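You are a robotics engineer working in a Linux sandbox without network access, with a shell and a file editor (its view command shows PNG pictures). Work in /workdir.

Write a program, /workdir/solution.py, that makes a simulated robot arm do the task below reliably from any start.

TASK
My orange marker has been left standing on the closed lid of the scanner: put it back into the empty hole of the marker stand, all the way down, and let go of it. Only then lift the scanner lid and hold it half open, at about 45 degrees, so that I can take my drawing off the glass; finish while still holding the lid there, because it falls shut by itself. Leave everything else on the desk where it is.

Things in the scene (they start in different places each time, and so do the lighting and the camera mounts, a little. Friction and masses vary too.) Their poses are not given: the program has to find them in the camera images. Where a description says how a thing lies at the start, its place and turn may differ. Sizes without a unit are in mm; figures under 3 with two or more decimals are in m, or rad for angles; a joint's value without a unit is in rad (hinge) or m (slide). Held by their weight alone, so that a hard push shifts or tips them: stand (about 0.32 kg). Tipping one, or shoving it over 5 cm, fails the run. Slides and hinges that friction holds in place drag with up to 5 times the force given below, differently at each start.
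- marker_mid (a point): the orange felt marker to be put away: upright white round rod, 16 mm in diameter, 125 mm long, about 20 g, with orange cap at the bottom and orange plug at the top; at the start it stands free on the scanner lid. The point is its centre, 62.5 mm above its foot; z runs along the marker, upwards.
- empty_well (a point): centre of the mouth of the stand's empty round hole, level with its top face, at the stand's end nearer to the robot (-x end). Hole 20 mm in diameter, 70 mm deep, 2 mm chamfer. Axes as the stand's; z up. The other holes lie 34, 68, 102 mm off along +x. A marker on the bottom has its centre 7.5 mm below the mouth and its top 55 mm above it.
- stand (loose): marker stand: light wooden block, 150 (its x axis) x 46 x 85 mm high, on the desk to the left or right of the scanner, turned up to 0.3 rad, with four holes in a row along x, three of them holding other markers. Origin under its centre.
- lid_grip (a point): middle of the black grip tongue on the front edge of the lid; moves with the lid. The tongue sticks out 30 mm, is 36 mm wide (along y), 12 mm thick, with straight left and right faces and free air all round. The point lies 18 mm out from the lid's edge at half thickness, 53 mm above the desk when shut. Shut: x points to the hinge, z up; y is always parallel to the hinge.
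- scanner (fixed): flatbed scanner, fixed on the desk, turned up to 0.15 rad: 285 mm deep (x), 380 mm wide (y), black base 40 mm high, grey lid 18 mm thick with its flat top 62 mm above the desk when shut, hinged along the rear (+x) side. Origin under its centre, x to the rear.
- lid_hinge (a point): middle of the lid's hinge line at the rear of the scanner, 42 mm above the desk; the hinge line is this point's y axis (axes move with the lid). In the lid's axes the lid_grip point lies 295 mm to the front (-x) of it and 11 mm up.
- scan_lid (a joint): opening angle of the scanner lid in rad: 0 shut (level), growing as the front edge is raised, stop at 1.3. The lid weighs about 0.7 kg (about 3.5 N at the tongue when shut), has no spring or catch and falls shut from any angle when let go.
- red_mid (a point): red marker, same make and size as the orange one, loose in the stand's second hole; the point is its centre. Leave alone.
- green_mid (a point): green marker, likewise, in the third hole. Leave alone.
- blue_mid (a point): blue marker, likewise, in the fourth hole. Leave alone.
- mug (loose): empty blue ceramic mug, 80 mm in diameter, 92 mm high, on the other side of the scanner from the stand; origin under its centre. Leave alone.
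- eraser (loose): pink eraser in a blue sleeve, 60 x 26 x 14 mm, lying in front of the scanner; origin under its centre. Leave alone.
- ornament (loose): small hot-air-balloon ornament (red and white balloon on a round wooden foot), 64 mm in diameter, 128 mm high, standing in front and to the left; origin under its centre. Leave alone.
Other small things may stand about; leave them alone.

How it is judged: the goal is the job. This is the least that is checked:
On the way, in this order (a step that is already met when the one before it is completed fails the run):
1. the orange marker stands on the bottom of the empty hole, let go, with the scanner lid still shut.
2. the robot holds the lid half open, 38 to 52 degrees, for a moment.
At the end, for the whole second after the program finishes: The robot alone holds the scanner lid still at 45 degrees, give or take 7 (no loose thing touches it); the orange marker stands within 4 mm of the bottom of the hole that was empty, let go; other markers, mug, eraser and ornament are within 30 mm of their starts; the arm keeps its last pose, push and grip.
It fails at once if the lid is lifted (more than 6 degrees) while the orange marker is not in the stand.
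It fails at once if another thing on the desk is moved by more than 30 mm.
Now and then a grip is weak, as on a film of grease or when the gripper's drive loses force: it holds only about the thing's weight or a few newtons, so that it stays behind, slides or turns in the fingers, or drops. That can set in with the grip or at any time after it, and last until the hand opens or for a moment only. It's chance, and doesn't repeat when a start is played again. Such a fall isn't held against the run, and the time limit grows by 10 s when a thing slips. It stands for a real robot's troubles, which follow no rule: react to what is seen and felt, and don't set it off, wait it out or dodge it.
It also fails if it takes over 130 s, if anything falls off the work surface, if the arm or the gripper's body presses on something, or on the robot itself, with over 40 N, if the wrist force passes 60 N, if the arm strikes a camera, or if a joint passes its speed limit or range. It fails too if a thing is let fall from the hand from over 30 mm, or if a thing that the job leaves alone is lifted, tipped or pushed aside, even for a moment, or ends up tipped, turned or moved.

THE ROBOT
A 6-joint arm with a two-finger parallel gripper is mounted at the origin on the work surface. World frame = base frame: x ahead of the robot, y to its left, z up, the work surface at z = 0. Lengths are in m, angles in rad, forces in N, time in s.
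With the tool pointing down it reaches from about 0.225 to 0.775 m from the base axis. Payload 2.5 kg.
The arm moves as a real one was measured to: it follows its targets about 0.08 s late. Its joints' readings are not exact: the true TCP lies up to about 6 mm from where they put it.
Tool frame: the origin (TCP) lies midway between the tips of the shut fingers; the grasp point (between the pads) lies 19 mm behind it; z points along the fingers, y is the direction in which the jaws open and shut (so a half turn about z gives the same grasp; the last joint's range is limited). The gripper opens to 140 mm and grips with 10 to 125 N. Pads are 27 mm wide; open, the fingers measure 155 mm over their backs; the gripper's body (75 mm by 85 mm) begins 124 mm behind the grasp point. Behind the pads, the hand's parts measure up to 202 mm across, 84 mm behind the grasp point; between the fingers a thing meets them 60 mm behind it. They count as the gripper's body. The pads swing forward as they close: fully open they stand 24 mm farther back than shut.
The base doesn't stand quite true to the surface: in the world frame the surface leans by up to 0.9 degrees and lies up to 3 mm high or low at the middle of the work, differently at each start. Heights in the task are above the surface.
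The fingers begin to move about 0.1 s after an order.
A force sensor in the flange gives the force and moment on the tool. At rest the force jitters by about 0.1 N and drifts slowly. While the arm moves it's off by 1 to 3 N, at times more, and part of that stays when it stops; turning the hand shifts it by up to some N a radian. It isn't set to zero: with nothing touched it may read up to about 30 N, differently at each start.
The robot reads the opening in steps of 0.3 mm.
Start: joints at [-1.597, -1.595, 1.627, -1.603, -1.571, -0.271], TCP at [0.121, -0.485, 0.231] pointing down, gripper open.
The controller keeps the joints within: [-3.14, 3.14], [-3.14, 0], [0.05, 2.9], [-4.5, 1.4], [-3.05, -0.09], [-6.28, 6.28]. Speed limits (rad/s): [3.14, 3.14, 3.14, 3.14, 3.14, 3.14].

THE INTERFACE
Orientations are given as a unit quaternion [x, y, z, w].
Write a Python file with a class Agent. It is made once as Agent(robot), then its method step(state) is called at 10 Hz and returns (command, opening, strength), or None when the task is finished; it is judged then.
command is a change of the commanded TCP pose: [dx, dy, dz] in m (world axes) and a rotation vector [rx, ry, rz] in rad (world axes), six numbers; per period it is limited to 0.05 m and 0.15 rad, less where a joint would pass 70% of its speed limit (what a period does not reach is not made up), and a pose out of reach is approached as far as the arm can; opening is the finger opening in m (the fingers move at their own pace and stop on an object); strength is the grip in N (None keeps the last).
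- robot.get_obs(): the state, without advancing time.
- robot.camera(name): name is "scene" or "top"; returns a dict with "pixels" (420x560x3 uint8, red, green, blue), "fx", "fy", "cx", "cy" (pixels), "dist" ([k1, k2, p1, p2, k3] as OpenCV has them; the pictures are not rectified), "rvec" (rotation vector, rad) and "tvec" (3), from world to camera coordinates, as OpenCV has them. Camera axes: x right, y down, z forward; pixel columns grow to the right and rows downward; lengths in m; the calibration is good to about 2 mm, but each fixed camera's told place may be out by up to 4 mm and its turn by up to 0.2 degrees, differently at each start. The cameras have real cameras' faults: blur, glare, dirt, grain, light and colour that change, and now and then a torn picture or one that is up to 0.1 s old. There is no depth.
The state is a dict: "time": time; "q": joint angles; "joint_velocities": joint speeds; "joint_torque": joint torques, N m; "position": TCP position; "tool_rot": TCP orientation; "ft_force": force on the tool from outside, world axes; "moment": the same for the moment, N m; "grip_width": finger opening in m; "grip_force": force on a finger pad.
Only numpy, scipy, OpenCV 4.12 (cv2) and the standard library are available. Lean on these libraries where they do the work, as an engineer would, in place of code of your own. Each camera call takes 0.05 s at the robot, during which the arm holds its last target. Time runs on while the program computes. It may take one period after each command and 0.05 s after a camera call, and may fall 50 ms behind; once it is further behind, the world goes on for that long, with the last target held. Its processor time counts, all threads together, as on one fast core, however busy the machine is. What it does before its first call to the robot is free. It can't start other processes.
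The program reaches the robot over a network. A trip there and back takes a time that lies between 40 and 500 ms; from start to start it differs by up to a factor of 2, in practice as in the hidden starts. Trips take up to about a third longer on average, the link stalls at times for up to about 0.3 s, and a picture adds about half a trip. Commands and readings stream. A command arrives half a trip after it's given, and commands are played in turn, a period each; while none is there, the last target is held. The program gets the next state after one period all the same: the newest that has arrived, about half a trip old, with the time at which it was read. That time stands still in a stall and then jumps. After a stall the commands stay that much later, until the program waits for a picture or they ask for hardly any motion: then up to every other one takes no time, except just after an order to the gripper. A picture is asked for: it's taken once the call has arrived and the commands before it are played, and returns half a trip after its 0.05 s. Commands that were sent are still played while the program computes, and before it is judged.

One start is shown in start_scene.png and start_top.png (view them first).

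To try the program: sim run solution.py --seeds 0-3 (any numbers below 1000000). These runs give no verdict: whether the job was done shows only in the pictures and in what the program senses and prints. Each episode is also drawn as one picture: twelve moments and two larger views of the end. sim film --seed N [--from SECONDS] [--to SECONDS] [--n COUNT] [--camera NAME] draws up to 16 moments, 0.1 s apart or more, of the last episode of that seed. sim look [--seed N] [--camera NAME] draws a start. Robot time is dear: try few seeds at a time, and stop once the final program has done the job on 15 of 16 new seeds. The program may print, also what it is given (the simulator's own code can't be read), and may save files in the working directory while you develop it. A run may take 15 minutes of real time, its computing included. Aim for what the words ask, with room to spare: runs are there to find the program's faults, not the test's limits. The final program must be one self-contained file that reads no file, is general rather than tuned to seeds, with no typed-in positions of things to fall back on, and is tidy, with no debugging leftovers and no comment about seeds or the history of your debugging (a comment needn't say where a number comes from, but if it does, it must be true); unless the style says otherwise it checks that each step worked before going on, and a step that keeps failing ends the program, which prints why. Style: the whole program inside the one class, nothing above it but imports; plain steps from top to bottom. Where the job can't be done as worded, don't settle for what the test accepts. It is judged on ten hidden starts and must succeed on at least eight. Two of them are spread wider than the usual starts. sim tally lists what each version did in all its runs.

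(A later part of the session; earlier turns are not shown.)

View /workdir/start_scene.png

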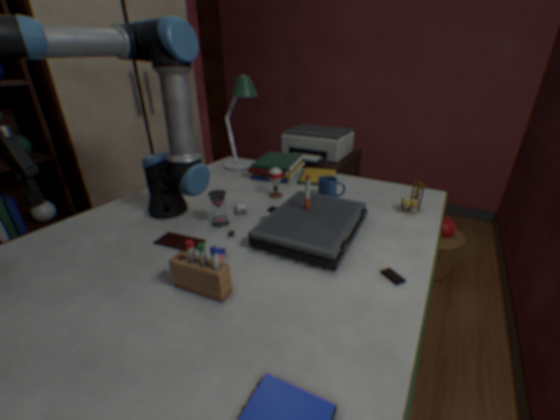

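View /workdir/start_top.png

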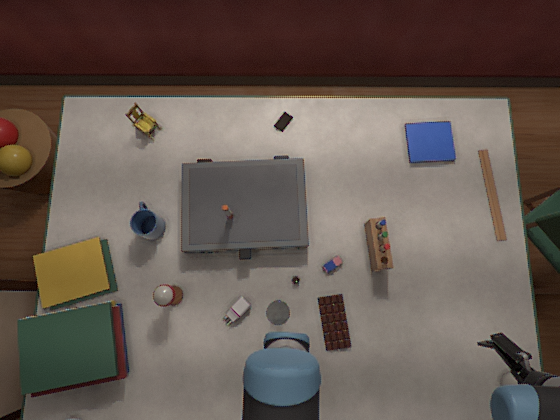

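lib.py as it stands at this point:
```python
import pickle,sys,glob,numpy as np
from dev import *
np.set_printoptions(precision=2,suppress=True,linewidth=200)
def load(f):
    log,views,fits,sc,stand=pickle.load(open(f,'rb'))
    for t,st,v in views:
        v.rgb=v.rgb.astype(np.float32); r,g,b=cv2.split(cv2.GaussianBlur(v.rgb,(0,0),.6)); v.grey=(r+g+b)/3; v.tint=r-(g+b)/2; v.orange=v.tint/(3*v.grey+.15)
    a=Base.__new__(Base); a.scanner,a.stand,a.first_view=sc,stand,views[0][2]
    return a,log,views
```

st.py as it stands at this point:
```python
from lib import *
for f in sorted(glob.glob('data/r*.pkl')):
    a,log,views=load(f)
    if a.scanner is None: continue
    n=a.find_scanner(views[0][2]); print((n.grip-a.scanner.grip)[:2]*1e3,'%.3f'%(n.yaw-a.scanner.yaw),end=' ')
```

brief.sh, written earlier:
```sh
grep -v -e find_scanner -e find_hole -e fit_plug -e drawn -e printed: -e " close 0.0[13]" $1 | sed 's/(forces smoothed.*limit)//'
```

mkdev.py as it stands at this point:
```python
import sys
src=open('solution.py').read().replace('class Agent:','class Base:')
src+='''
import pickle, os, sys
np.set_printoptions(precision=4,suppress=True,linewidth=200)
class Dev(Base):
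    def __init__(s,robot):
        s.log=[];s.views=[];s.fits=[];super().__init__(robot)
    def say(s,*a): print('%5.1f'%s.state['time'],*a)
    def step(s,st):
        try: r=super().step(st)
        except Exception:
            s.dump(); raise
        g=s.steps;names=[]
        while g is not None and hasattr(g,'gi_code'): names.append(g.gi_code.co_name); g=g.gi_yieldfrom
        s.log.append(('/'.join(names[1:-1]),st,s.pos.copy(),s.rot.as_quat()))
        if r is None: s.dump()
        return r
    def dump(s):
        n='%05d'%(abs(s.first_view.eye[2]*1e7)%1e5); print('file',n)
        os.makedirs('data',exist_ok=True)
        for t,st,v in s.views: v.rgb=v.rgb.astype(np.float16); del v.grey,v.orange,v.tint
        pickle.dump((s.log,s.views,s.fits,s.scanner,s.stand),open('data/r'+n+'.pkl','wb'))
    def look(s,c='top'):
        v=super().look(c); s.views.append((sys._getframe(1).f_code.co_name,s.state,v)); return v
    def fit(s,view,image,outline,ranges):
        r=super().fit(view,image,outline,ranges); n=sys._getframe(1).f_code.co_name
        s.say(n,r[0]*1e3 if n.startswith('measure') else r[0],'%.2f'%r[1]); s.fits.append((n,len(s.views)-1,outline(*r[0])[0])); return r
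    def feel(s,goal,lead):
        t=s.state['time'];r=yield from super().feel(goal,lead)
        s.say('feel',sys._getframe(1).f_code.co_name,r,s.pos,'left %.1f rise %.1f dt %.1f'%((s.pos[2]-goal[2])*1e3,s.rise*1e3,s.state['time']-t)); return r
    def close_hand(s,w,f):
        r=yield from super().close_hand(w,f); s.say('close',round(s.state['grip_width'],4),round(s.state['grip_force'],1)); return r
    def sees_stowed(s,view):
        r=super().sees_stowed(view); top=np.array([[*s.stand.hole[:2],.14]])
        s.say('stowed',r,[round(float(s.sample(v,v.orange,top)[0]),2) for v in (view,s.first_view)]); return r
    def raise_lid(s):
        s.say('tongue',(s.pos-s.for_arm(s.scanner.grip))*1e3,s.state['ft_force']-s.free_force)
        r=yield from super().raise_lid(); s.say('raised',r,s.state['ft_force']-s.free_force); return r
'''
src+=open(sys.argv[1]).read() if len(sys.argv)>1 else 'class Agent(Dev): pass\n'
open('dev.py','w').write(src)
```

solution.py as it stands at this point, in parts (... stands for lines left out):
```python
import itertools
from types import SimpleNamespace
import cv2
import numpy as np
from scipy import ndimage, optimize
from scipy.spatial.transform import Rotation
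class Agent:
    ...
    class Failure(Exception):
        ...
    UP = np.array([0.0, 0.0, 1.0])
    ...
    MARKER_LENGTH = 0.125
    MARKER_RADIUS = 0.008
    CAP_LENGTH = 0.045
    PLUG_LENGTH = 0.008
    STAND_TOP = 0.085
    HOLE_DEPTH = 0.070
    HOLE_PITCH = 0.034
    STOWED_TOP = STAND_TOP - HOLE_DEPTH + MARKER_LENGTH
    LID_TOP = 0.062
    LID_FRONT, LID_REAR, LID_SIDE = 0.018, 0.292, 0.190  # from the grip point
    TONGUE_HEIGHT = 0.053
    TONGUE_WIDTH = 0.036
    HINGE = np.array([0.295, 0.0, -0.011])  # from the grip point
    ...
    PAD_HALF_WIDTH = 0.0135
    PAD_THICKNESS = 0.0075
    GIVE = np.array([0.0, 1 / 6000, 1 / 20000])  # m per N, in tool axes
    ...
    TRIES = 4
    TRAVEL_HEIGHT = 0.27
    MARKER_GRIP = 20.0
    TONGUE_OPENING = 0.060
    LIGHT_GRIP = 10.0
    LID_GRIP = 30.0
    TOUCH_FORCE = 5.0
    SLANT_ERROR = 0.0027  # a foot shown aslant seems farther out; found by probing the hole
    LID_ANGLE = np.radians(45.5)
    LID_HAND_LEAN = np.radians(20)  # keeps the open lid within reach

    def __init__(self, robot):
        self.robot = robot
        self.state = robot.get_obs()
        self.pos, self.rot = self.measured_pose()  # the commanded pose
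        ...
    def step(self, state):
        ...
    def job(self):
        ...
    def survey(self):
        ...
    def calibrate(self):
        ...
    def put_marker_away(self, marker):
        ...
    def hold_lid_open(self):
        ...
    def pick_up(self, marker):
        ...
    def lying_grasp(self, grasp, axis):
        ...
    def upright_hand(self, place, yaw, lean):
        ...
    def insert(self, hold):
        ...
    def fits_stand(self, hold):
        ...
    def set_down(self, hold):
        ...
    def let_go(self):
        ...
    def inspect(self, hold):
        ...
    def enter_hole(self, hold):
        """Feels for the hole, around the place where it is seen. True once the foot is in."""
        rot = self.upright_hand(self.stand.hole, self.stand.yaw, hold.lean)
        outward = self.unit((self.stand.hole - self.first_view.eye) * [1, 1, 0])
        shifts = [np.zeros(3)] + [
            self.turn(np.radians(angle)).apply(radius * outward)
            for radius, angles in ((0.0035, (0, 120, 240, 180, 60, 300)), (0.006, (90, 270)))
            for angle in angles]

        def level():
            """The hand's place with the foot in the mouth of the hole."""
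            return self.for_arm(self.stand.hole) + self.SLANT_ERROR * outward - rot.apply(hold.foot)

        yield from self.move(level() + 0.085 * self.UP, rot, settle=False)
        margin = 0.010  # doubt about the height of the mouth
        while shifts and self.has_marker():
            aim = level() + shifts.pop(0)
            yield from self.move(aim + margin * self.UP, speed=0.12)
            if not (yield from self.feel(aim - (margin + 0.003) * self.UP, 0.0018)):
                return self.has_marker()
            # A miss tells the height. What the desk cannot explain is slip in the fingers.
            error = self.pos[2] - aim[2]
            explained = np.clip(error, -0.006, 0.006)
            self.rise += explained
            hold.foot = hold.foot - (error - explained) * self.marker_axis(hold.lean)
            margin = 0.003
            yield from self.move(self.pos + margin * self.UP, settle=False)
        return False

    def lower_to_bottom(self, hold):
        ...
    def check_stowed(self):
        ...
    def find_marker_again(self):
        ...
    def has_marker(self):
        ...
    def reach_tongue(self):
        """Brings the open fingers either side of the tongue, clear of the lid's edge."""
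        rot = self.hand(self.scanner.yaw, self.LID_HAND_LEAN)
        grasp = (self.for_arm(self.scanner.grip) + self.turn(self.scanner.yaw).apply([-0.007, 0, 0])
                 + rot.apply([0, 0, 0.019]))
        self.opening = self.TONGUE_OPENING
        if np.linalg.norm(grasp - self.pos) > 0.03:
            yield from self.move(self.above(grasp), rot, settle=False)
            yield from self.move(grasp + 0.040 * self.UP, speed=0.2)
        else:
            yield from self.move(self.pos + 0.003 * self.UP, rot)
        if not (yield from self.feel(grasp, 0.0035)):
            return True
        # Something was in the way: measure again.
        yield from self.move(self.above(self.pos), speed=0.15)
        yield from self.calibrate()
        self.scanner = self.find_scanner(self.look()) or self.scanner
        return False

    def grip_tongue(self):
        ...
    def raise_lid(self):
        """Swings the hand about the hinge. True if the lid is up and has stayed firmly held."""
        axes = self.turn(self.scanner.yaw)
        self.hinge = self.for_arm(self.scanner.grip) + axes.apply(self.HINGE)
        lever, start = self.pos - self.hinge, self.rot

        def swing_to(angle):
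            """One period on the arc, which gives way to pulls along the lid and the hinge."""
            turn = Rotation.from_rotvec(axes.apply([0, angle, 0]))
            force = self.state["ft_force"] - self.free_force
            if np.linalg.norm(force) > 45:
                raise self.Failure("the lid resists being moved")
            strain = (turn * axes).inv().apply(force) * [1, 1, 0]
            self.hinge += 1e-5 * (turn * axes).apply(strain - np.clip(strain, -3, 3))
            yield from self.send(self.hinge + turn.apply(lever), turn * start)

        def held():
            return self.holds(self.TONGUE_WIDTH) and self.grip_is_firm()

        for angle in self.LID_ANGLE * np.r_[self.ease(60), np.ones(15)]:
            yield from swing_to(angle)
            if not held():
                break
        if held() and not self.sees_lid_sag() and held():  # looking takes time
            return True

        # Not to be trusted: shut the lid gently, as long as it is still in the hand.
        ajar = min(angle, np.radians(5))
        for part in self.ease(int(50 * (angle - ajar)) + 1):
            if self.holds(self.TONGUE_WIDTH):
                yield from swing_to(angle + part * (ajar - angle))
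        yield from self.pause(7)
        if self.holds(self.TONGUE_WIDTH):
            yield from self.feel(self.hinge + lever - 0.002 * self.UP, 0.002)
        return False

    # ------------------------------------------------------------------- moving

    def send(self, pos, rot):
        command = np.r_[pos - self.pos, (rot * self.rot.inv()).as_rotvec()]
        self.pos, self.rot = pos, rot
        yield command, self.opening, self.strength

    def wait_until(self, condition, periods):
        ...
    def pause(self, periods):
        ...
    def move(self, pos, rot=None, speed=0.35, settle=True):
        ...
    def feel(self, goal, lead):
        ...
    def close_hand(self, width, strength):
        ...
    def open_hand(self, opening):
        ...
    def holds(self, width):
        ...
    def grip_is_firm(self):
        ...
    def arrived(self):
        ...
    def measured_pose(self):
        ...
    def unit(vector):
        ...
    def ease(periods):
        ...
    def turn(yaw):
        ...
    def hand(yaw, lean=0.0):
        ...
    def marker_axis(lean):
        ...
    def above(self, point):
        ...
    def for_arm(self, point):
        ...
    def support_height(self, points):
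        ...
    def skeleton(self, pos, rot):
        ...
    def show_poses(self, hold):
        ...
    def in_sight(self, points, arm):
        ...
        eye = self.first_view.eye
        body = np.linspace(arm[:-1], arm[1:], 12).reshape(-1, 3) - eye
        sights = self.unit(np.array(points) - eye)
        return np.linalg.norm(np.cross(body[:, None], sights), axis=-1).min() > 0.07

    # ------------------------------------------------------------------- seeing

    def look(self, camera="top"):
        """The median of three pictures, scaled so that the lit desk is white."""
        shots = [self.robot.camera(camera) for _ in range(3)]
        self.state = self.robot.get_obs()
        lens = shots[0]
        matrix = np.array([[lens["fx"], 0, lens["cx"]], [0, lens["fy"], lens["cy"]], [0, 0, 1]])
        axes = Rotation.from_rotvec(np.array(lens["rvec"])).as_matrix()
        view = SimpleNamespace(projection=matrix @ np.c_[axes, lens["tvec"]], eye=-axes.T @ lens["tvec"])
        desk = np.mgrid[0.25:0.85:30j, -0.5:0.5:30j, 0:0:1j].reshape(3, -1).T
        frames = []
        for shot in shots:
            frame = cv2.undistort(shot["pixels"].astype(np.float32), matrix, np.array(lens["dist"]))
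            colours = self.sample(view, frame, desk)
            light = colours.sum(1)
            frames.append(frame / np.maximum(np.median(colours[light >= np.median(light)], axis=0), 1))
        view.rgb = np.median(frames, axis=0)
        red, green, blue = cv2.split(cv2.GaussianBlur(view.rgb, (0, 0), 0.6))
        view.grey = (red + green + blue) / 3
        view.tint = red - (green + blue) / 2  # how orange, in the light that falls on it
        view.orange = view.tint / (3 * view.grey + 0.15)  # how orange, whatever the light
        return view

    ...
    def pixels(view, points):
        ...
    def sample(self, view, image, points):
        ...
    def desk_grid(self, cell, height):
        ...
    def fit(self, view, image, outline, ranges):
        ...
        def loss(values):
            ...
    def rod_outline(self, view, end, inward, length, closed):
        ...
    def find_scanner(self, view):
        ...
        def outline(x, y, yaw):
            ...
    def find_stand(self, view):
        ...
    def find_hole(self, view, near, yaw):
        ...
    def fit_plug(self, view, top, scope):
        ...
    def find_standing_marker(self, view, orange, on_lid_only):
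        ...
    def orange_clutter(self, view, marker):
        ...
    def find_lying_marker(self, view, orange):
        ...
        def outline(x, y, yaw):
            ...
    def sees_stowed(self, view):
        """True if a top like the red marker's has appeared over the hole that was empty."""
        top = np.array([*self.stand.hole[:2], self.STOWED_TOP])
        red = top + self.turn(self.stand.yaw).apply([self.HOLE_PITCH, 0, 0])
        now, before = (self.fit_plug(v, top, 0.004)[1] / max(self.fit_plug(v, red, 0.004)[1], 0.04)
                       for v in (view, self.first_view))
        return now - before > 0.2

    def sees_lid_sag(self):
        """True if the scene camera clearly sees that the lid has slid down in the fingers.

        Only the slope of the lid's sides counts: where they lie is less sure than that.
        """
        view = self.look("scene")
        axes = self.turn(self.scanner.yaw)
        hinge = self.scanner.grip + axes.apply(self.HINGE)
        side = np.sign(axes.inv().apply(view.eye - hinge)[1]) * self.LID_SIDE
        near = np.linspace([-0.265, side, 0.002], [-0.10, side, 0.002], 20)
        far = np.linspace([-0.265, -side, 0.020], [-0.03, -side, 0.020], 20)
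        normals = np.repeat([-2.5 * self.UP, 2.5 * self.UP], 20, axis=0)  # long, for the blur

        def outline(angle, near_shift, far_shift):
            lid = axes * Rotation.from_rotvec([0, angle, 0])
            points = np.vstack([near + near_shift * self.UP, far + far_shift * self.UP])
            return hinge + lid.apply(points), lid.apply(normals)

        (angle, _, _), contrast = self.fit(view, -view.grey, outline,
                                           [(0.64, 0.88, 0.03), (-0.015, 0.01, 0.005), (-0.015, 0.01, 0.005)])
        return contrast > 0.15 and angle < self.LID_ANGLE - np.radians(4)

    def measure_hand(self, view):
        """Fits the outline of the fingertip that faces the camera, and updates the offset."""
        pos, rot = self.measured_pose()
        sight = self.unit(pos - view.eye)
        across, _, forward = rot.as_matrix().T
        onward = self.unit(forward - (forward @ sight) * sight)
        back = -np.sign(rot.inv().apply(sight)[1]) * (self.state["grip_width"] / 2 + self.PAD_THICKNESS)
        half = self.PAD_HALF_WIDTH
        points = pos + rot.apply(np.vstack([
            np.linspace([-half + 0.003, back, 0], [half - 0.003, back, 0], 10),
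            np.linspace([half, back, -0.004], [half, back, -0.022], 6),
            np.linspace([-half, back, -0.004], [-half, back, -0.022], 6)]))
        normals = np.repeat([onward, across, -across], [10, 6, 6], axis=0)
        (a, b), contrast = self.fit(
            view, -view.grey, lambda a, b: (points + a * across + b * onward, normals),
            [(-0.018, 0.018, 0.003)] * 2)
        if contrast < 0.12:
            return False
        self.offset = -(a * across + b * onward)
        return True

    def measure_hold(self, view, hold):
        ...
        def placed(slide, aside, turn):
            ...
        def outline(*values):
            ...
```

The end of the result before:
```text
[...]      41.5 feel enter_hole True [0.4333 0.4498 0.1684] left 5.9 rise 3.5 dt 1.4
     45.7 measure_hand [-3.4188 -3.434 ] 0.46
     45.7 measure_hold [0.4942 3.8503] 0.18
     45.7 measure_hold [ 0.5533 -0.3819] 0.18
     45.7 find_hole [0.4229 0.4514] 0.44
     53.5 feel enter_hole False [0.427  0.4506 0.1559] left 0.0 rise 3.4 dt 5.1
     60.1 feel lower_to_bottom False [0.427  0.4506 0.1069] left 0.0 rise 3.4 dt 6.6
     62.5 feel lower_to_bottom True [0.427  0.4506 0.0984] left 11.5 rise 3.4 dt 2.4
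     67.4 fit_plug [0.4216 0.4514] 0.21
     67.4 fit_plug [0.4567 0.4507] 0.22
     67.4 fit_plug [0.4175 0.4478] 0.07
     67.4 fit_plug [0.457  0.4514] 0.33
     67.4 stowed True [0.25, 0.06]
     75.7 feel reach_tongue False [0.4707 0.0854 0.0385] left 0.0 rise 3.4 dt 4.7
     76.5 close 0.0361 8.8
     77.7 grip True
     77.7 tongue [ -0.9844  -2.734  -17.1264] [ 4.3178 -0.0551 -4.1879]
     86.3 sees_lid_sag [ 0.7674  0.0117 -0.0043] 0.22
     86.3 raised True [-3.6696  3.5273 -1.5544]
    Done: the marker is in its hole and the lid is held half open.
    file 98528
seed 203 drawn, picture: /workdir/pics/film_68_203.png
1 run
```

```bash
cd /workdir; cat > st.py <<'E'
from lib import *
a,log,views=load('data/r91237.pkl'); v=views[-1][2]; T=[]
axes=a.turn(a.scanner.yaw);hinge=a.scanner.grip+axes.apply(a.HINGE)
for an in (41,45.5):
    im=cv2.resize(np.clip(v.rgb[...,::-1]*200,0,255).astype(np.uint8),None,fx=4,fy=4,interpolation=cv2.INTER_CUBIC)
    lid=axes*Rotation.from_rotvec([0,np.radians(an),0])
    c=np.array([[-.277,-.19,.02],[-.277,.19,.02],[-.003,.19,.02],[-.003,-.19,.02]])
    cv2.polylines(im,[(a.pixels(v,hinge+lid.apply(c))*4+1.5).astype(np.int32)],True,(0,255,0)); T.append(im[500:1100,900:1600])
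cv2.imwrite('pics/z.png',np.hstack(T))
for l in log[-75::3]: print(l[0][-20:],l[2]*1e3,(l[1]['position']-l[2])*1e3,l[1]['ft_force']-log[-75][1]['ft_force'])
E
python3 st.py
```

View /workdir/pics/z.png

```text
d/raise_lid/swing_to [417.38 150.56  80.14] [ 5.01 -0.21 27.84] [0. 0. 0.]
d/raise_lid/swing_to [416.37 150.66  68.82] [ 2.61  0.04 19.5 ] [1.01 0.56 0.18]
d/raise_lid/swing_to [416.2  150.68  64.71] [1.14 0.18 9.36] [2.34 0.05 1.04]
_lid/raise_lid/pause [416.2  150.68  64.71] [0.55 0.25 1.4 ] [2.11 0.18 0.94]
_lid/raise_lid/pause [416.2  150.68  64.71] [0.55 0.26 0.33] [ 2.33 -0.07  1.39]
/raise_lid/feel/feel [416.18 150.68  63.38] [0.58 0.27 1.66] [2.42 0.07 1.43]
/raise_lid/feel/feel [416.16 150.68  62.64] [0.56 0.29 1.99] [1.71 0.32 1.67]
/raise_lid/feel/feel [416.14 150.69  61.28] [0.46 0.28 1.99] [0.55 0.27 1.7 ]
/raise_lid/feel/feel [416.11 150.69  59.91] [0.36 0.3  1.99] [-0.74 -0.04  2.42]
/raise_lid/feel/feel [416.09 150.69  58.9 ] [0.29 0.3  2.  ] [-1.83 -0.36  2.69]
/raise_lid/feel/feel [416.07 150.69  57.49] [0.19 0.33 2.  ] [-3.02 -0.13  3.17]
/raise_lid/feel/feel [416.04 150.7   56.07] [0.13 0.32 2.  ] [-4.87  0.15  3.46]
/raise_lid/feel/feel [416.02 150.7   54.85] [0.05 0.36 2.  ] [-6.38  0.01  3.68]
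/raise_lid/feel/feel [415.99 150.7   53.36] [-0.04  0.36  2.  ] [-6.38 -0.19  3.72]
/raise_lid/feel/feel [415.96 150.7   52.  ] [-0.09  0.36  2.  ] [-6.7   0.41  4.19]
/raise_lid/feel/feel [415.93 150.71  50.53] [-0.16  0.37  2.  ] [-7.53 -0.21  3.94]
/raise_lid/feel/feel [415.91 150.71  49.05] [-0.21  0.36  2.  ] [-7.79 -0.25  4.04]
/raise_lid/feel/feel [415.88 150.71  47.51] [-0.27  0.37  2.01] [-8.49 -0.02  4.76]
/raise_lid/feel/feel [415.85 150.71  45.97] [-0.35  0.37  2.01] [-9.27  0.1   4.09]
/raise_lid/feel/feel [415.82 150.72  44.4 ] [-0.35  0.38  2.01] [-9.7  -0.18  3.54]
/raise_lid/feel/feel [415.79 150.72  42.87] [-0.4   0.39  2.01] [-10.19  -0.92   3.52]
/raise_lid/feel/feel [415.76 150.72  41.2 ] [-0.43  0.39  2.01] [-9.02  0.18  3.85]
/raise_lid/feel/feel [415.73 150.73  39.58] [-0.45  0.37  2.01] [-10.37   0.17   4.36]
/raise_lid/feel/feel [415.7  150.73  37.96] [-0.47  0.4   2.01] [-10.63   0.33   4.07]
/raise_lid/feel/feel [415.68 150.73  36.93] [-0.5   0.41  1.45] [-10.26  -0.2    3.87]
```

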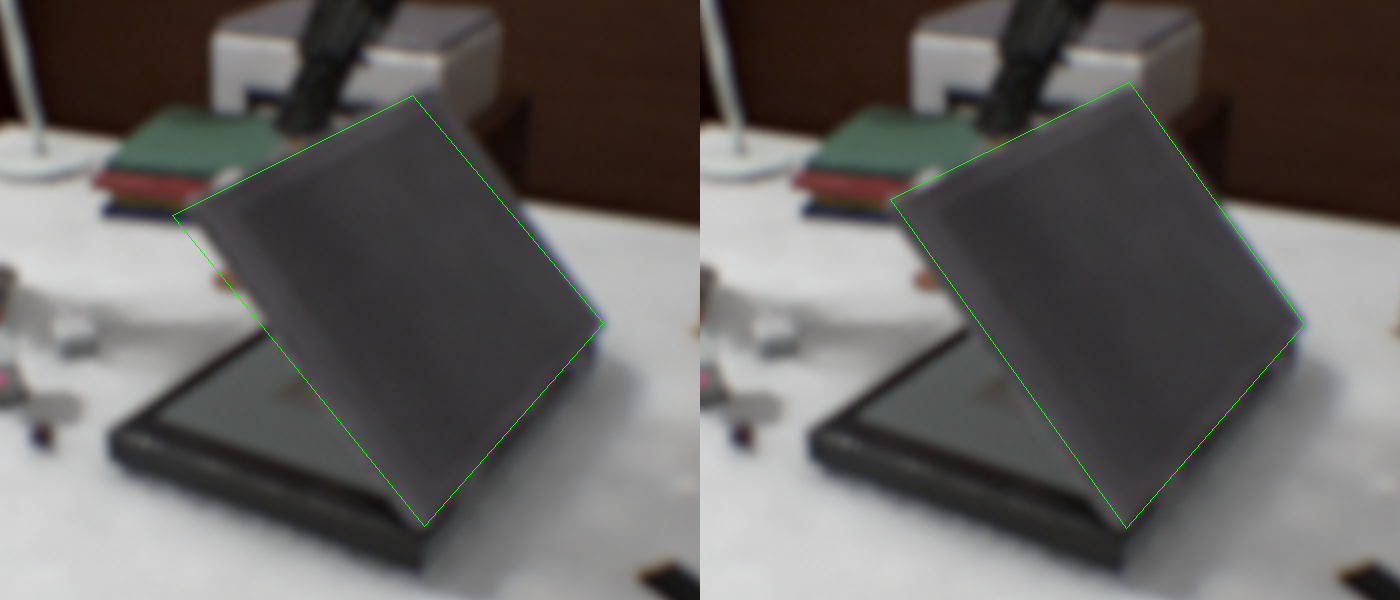

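```bash
cd /workdir; python3 - <<'E'
s=open('solution.py').read()
def rep(a,b):
    global s
    assert s.count(a)==1,a
    s=s.replace(a,b)
def between(a,b,new):
    global s
    i,j=s.index(a),s.index(b); s=s[:i]+new+s[j:]
between("    def sees_lid_sag","    def measure_hand","")
rep('def look(self, camera="top"):\n        """The median of three pictures','def look(self):\n        """The median of three top pictures')
rep('self.robot.camera(camera)','self.robot.camera("top")')
between("        def held():","    # ------------------------------------------------------------------- moving",'''        for angle in self.LID_ANGLE * np.r_[self.ease(60), np.ones(20)]:
            yield from swing_to(angle)
            if not (self.holds(self.TONGUE_WIDTH) and self.grip_is_firm()):
                break
        else:
            return True

        # The grip is failing. While the lid is still in the hand, bring it down to just above
        # shut, at the last with a light grip, which slides rather than press it on its base.
        ajar = min(angle, np.radians(2))
        for lower in angle + (ajar - angle) * self.ease(int(60 * (angle - ajar)) + 5):
            if lower < np.radians(10):
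                self.strength = self.LIGHT_GRIP
            if self.holds(self.TONGUE_WIDTH):
                yield from swing_to(lower)
        yield from self.pause(3)
        return False

''')
rep('''        """Swings the hand about the hinge. True if the lid is up and has stayed firmly held."""
''','''        """Swings the hand about the hinge. True if the lid is up and has stayed firmly held.

        The tongue cannot slide by more than about 5 degrees without leaving the pads, so
        feeling it between them vouches for the lid's angle.
        """
''')
rep("LID_ANGLE = np.radians(45.5)","LID_ANGLE = np.radians(45.5)")
rep("self.feel(grasp, 0.0035)","self.feel(grasp, 0.003)")
rep('''            aim = level() + shifts.pop(0)
''','''            centre = level()
            aim = centre + shifts.pop(0)
''')
rep('''            margin = 0.003
''','''            if margin > 0.003 and np.linalg.norm((level() - centre)[:2]) > 0.0005:
                shifts.insert(0, np.zeros(3))  # the new height has moved the centre
            margin = 0.003
''')
open('solution.py','w').write(s)
E
sed -i "s/def look(s,c='top')/def look(s)/; s/super().look(c)/super().look()/" mkdev.py
cat > x_weak.py <<'E'
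class Agent(Dev):
    k=0
    def grip_is_firm(s):
        if s.k==0 and s.strength==30 and s.pos[2]>.24: s.k=1; s.say('pretend weak'); return False
        return super().grip_is_firm()
E
python3 mkdev.py x_weak.py; (sim run dev.py --seeds 200; sim run dev.py --seeds 203) > run.log; sh brief.sh run.log; sim tally | tail -2
```

```text
seed 200: ran (83.86 s, 0.82 s of it while the program computed)
  peaks : {'wrist_N': 17.08, 'joint_speed': 0.35}
      7.3 measure_hand [-7.1852  1.8967] 0.70
    The grip on the marker is weak: taking it again.
     18.8 measure_hand [-7.3046  1.7757] 0.60
     18.8 measure_hold [ -4.0415 -34.6391] 0.21
     18.8 measure_hold [-4.3765  2.5327] 0.21
     27.7 feel enter_hole False [0.3946 0.4634 0.16  ] left 0.0 rise 4.4 dt 6.2
     36.6 feel lower_to_bottom False [0.3946 0.4634 0.111 ] left 0.0 rise 4.4 dt 8.9
     40.2 feel lower_to_bottom True [0.3946 0.4634 0.1011] left 10.1 rise 4.4 dt 3.6
     45.8 stowed True [0.27, 0.06]
     55.9 feel reach_tongue False [0.4165 0.1503 0.0395] left 0.0 rise 4.4 dt 6.8
     58.1 tongue [ -0.4704   0.754  -17.7485] [-6.8842 -0.1165  7.2155]
     63.2 pretend weak
     68.2 raised False [ 3.7372  0.298  -3.34  ]
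    The lid is not held well: taking it again.
     72.0 feel reach_tongue False [0.4165 0.1503 0.0395] left 0.0 rise 4.4 dt 2.5
     74.2 tongue [ -0.4744   0.7773 -17.7315] [-5.7652 -0.7916  6.9804]
     82.2 raised True [-4.6014 -2.5194 -1.147 ]
    Done: the marker is in its hole and the lid is held half open.
    file 91237
1 run
seed 203: ran (79.84 s, 0.92 s of it while the program computed)
  peaks : {'wrist_N': 19.92, 'joint_speed': 0.32}
      7.1 measure_hand [-3.4573 -3.9532] 0.47
     18.0 measure_hand [-4.1045 -4.314 ] 0.46
     18.0 measure_hold [ -8.1738 -17.2854] 0.18
     18.0 measure_hold [-8.0907  1.0926] 0.18
     24.7 feel enter_hole True [0.4269 0.4494 0.1681] left 8.1 rise 8.1 dt 4.1
     27.9 feel enter_hole False [0.4274 0.4514 0.1621] left 0.0 rise 3.2 dt 2.4
     36.5 feel lower_to_bottom False [0.4274 0.4514 0.1061] left 0.0 rise 3.2 dt 8.6
     38.9 feel lower_to_bottom True [0.4274 0.4514 0.0985] left 12.4 rise 3.2 dt 2.4
     44.0 stowed True [0.26, 0.04]
     53.0 feel reach_tongue False [0.4717 0.0847 0.0383] left 0.0 rise 3.2 dt 5.5
     55.0 tongue [ -0.9011  -2.1564 -17.2299] [ 4.6595  0.2476 -3.7018]
     60.1 pretend weak
     65.1 raised False [ 3.7054 -2.8005 -2.6342]
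    The lid is not held well: taking it again.
     68.3 feel reach_tongue False [0.4717 0.0847 0.0383] left 0.0 rise 3.2 dt 2.1
     70.3 tongue [ -0.861   -2.169  -17.3422] [ 1.8883  0.6285 -3.2956]
     78.3 raised True [-3.7359  3.447  -3.5577]
    Done: the marker is in its hole and the lid is held half open.
    file 98528
1 run
version 18, dev.py: 2 runs, on seeds 200,203; peak wrist force 20 N, highest fall 0 mm, largest shift of a thing to be left alone 1 mm
The program as it stands hasn't run.
```

```bash
cd /workdir; sim run solution.py --seeds 300-307 | tee final2.log | grep -v -e drawn -e printed | sed 's/(forces smoothed.*limit)//'; sim tally | tail -1
```

```text
seed 300: ran (59.94 s, 0.95 s of it while the program computed)
  peaks : {'wrist_N': 16.9, 'joint_speed': 0.3}
    Done: the marker is in its hole and the lid is held half open.
seed 301: ran (68.32 s, 0.85 s of it while the program computed)
  peaks : {'wrist_N': 22.02, 'joint_speed': 0.43}
    Done: the marker is in its hole and the lid is held half open.
seed 302: ran (65.83 s, 0.87 s of it while the program computed)
  peaks : {'wrist_N': 21.8, 'joint_speed': 0.36}
    Done: the marker is in its hole and the lid is held half open.
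seed 303: ran (68.97 s, 0.88 s of it while the program computed)
  peaks : {'wrist_N': 23.86, 'joint_speed': 0.33}
    The grip on the marker is weak: taking it again.
    Done: the marker is in its hole and the lid is held half open.
seed 304: ran (64.78 s, 0.92 s of it while the program computed)
  peaks : {'wrist_N': 22.95, 'joint_speed': 0.41}
    Done: the marker is in its hole and the lid is held half open.
seed 305: ran (63.74 s, 0.86 s of it while the program computed)
  peaks : {'wrist_N': 21.23, 'joint_speed': 0.32}
    Done: the marker is in its hole and the lid is held half open.
seed 306: ran (61.16 s, 0.88 s of it while the program computed)
  peaks : {'wrist_N': 17.07, 'joint_speed': 0.35}
    Done: the marker is in its hole and the lid is held half open.
seed 307: ran (58.67 s, 0.91 s of it while the program computed)
  peaks : {'wrist_N': 18.36, 'joint_speed': 0.33}
    Done: the marker is in its hole and the lid is held half open.
8 run
version 19, solution.py as it stands: 8 runs, on seeds 300-307; peak wrist force 24 N, highest fall 0 mm, largest shift of a thing to be left alone 0 mm
```

```bash
cd /workdir; sim run solution.py --seeds 308-315 | tee -a final2.log | grep -v -e drawn -e printed | sed 's/(forces smoothed.*limit)//'; sim tally | tail -1; python3 - <<'E'
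import re,cv2,numpy as np
F=re.findall(r'picture: (\S+)',open('final2.log').read())
T=[]
for f in F:
    im=cv2.imread(f)[675:]; t=cv2.resize(im[130:360,700:1030],None,fx=1.45,fy=1.45,interpolation=cv2.INTER_CUBIC); cv2.putText(t,f[-7:-4],(4,18),0,.6,(0,255,0),2); T.append(t)
cv2.imwrite('pics/z.png',np.vstack([np.hstack(T[i:i+4]) for i in range(0,16,4)]))
E
```

View /workdir/pics/z.png

```text
seed 308: ran (58.8 s, 0.91 s of it while the program computed)
  peaks : {'wrist_N': 16.7, 'joint_speed': 0.4}
    Done: the marker is in its hole and the lid is held half open.
seed 309: ran (59.56 s, 0.8 s of it while the program computed)
  peaks : {'wrist_N': 19.85, 'joint_speed': 0.34}
    Done: the marker is in its hole and the lid is held half open.
seed 310: ran (58.9 s, 0.96 s of it while the program computed)
  peaks : {'wrist_N': 16.97, 'joint_speed': 0.34}
    Done: the marker is in its hole and the lid is held half open.
seed 311: ran (65.69 s, 0.83 s of it while the program computed)
  peaks : {'wrist_N': 21.16, 'joint_speed': 0.5}
    Done: the marker is in its hole and the lid is held half open.
seed 312: ran (54.98 s, 0.92 s of it while the program computed)
  peaks : {'wrist_N': 19.81, 'joint_speed': 0.32}
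    Done: the marker is in its hole and the lid is held half open.
seed 313: ran (72.56 s, 0.87 s of it while the program computed)
  peaks : {'wrist_N': 21.48, 'joint_speed': 0.33}
    Done: the marker is in its hole and the lid is held half open.
seed 314: ran (68.67 s, 0.92 s of it while the program computed)
  peaks : {'wrist_N': 18.68, 'joint_speed': 0.34}
    Done: the marker is in its hole and the lid is held half open.
seed 315: ran (58.43 s, 0.92 s of it while the program computed)
  peaks : {'wrist_N': 21.0, 'joint_speed': 0.44}
    Done: the marker is in its hole and the lid is held half open.
8 run
version 19, solution.py as it stands: 16 runs, on seeds 300-315; peak wrist force 24 N, highest fall 0 mm, largest shift of a thing to be left alone 0 mm
```

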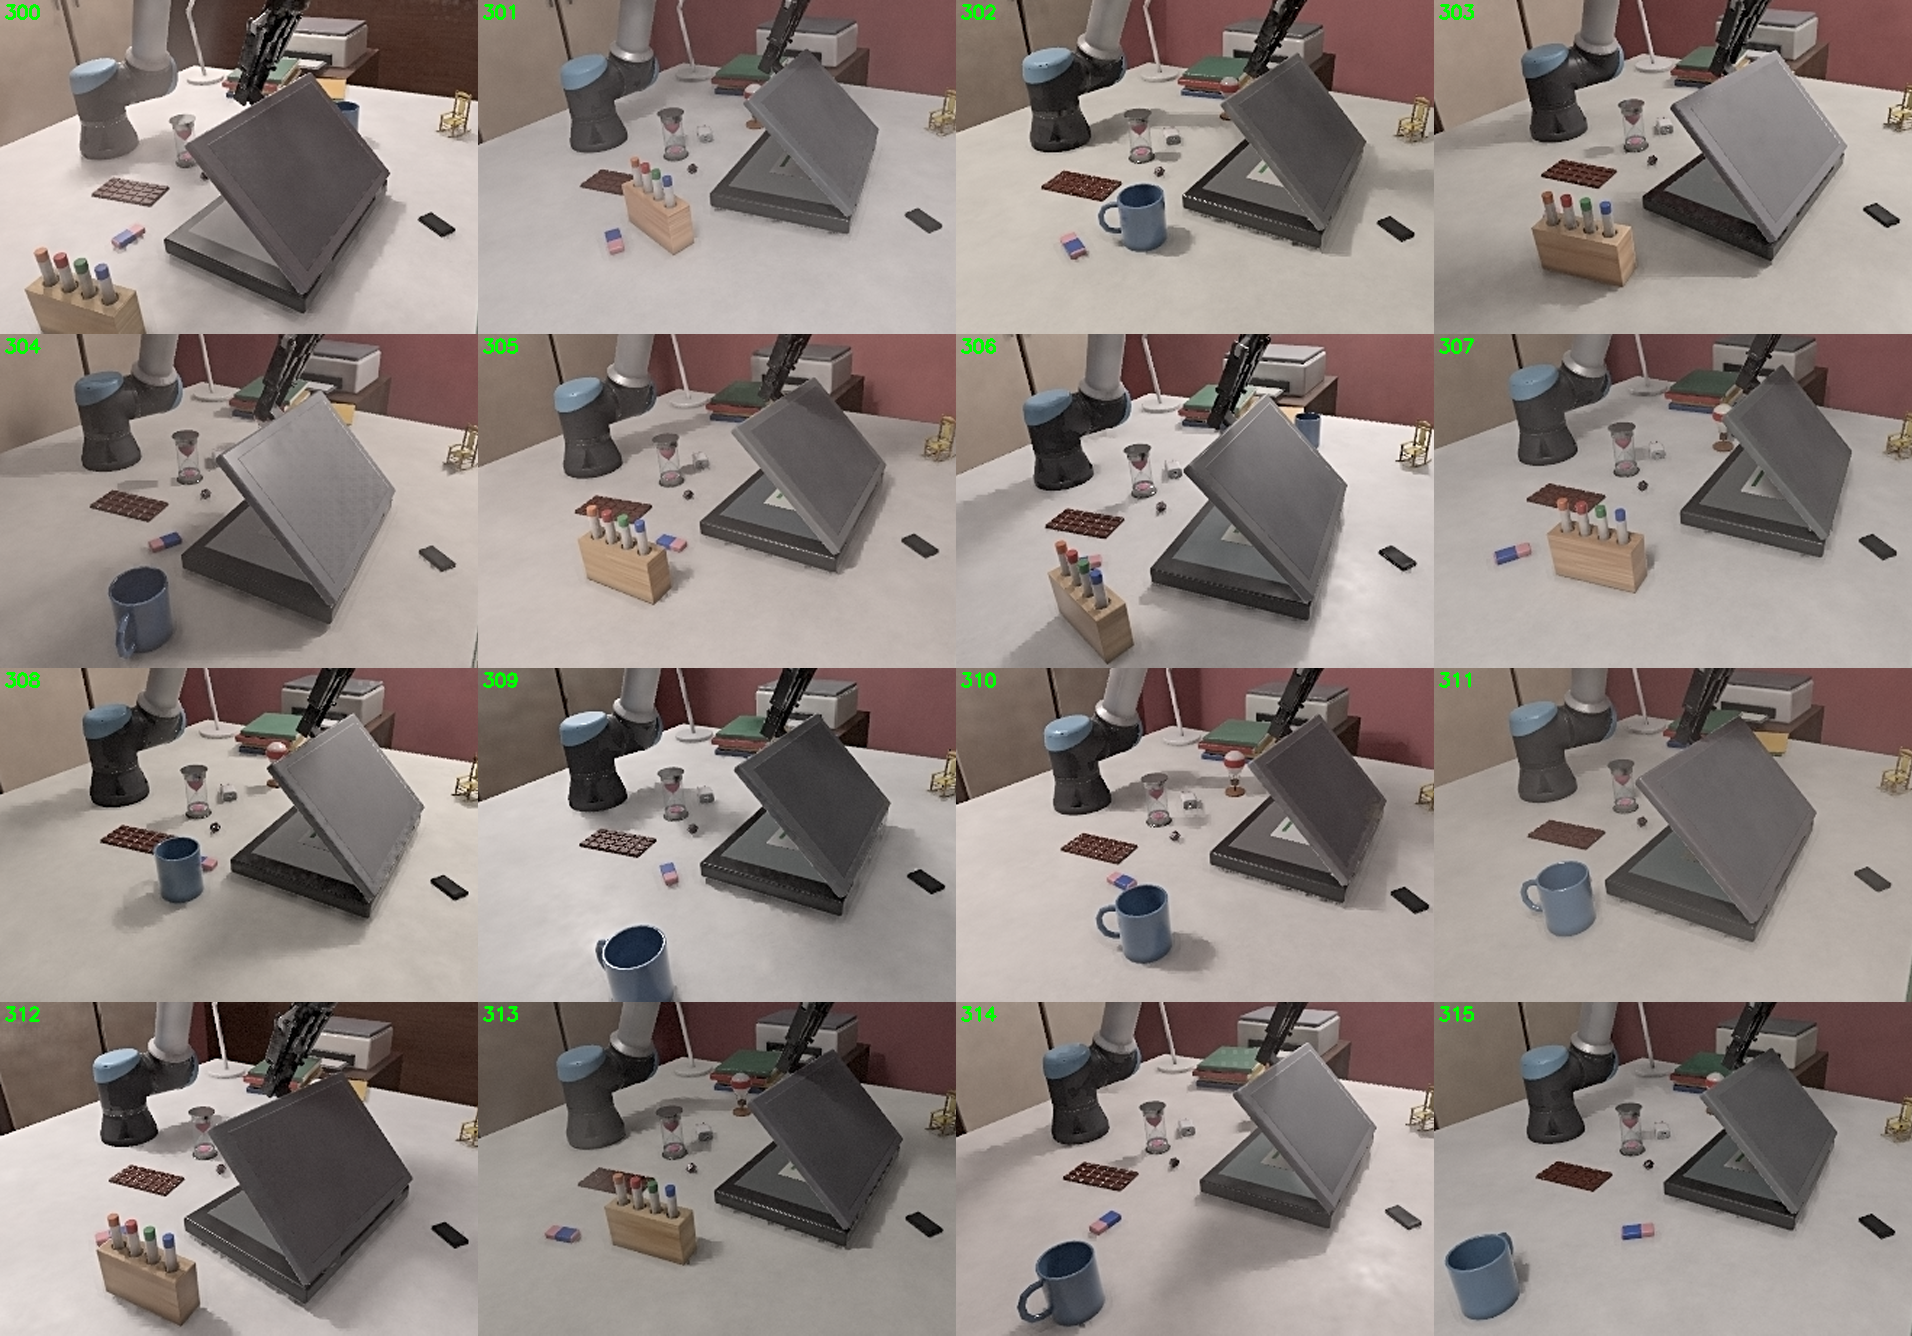

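```bash
cd /workdir; python3 - <<'E'
import re,cv2,numpy as np
F=[f for f in re.findall(r'picture: (\S+)',open('final2.log').read()) if f[-7:-4] in '302 304 308 309 310 311 314 315'.split()]
T=[]
for f in F:
    im=cv2.imread(f)[675:]; t=cv2.resize(im[180:330,90:250],None,fx=3,fy=3,interpolation=cv2.INTER_CUBIC); cv2.putText(t,f[-7:-4],(4,18),0,.6,(0,255,0),2); T.append(t)
cv2.imwrite('pics/z.png',np.vstack([np.hstack(T[i:i+4]) for i in range(0,8,4)]))
E
grep -n -i -e seed -e debug -e "open(" solution.py; wc -l solution.py
```

View /workdir/pics/z.png

```text
83:        yield from self.hold_lid_open()
119:    def hold_lid_open(self):
837 solution.py
```

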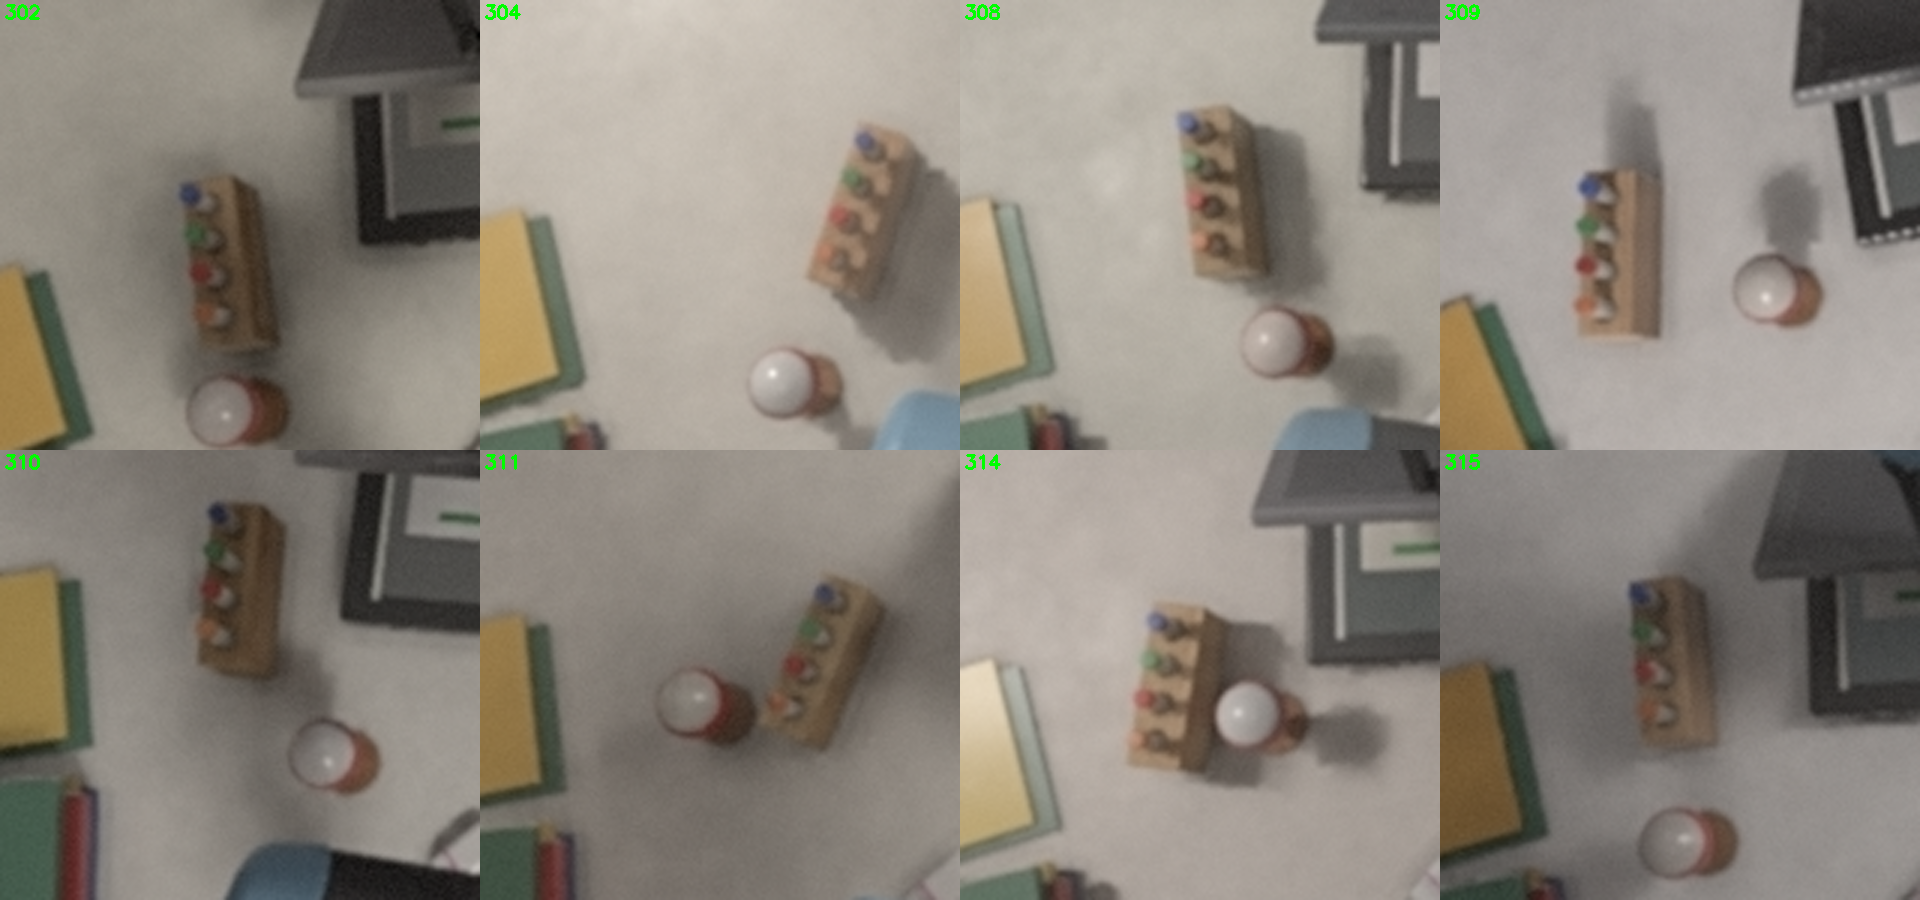

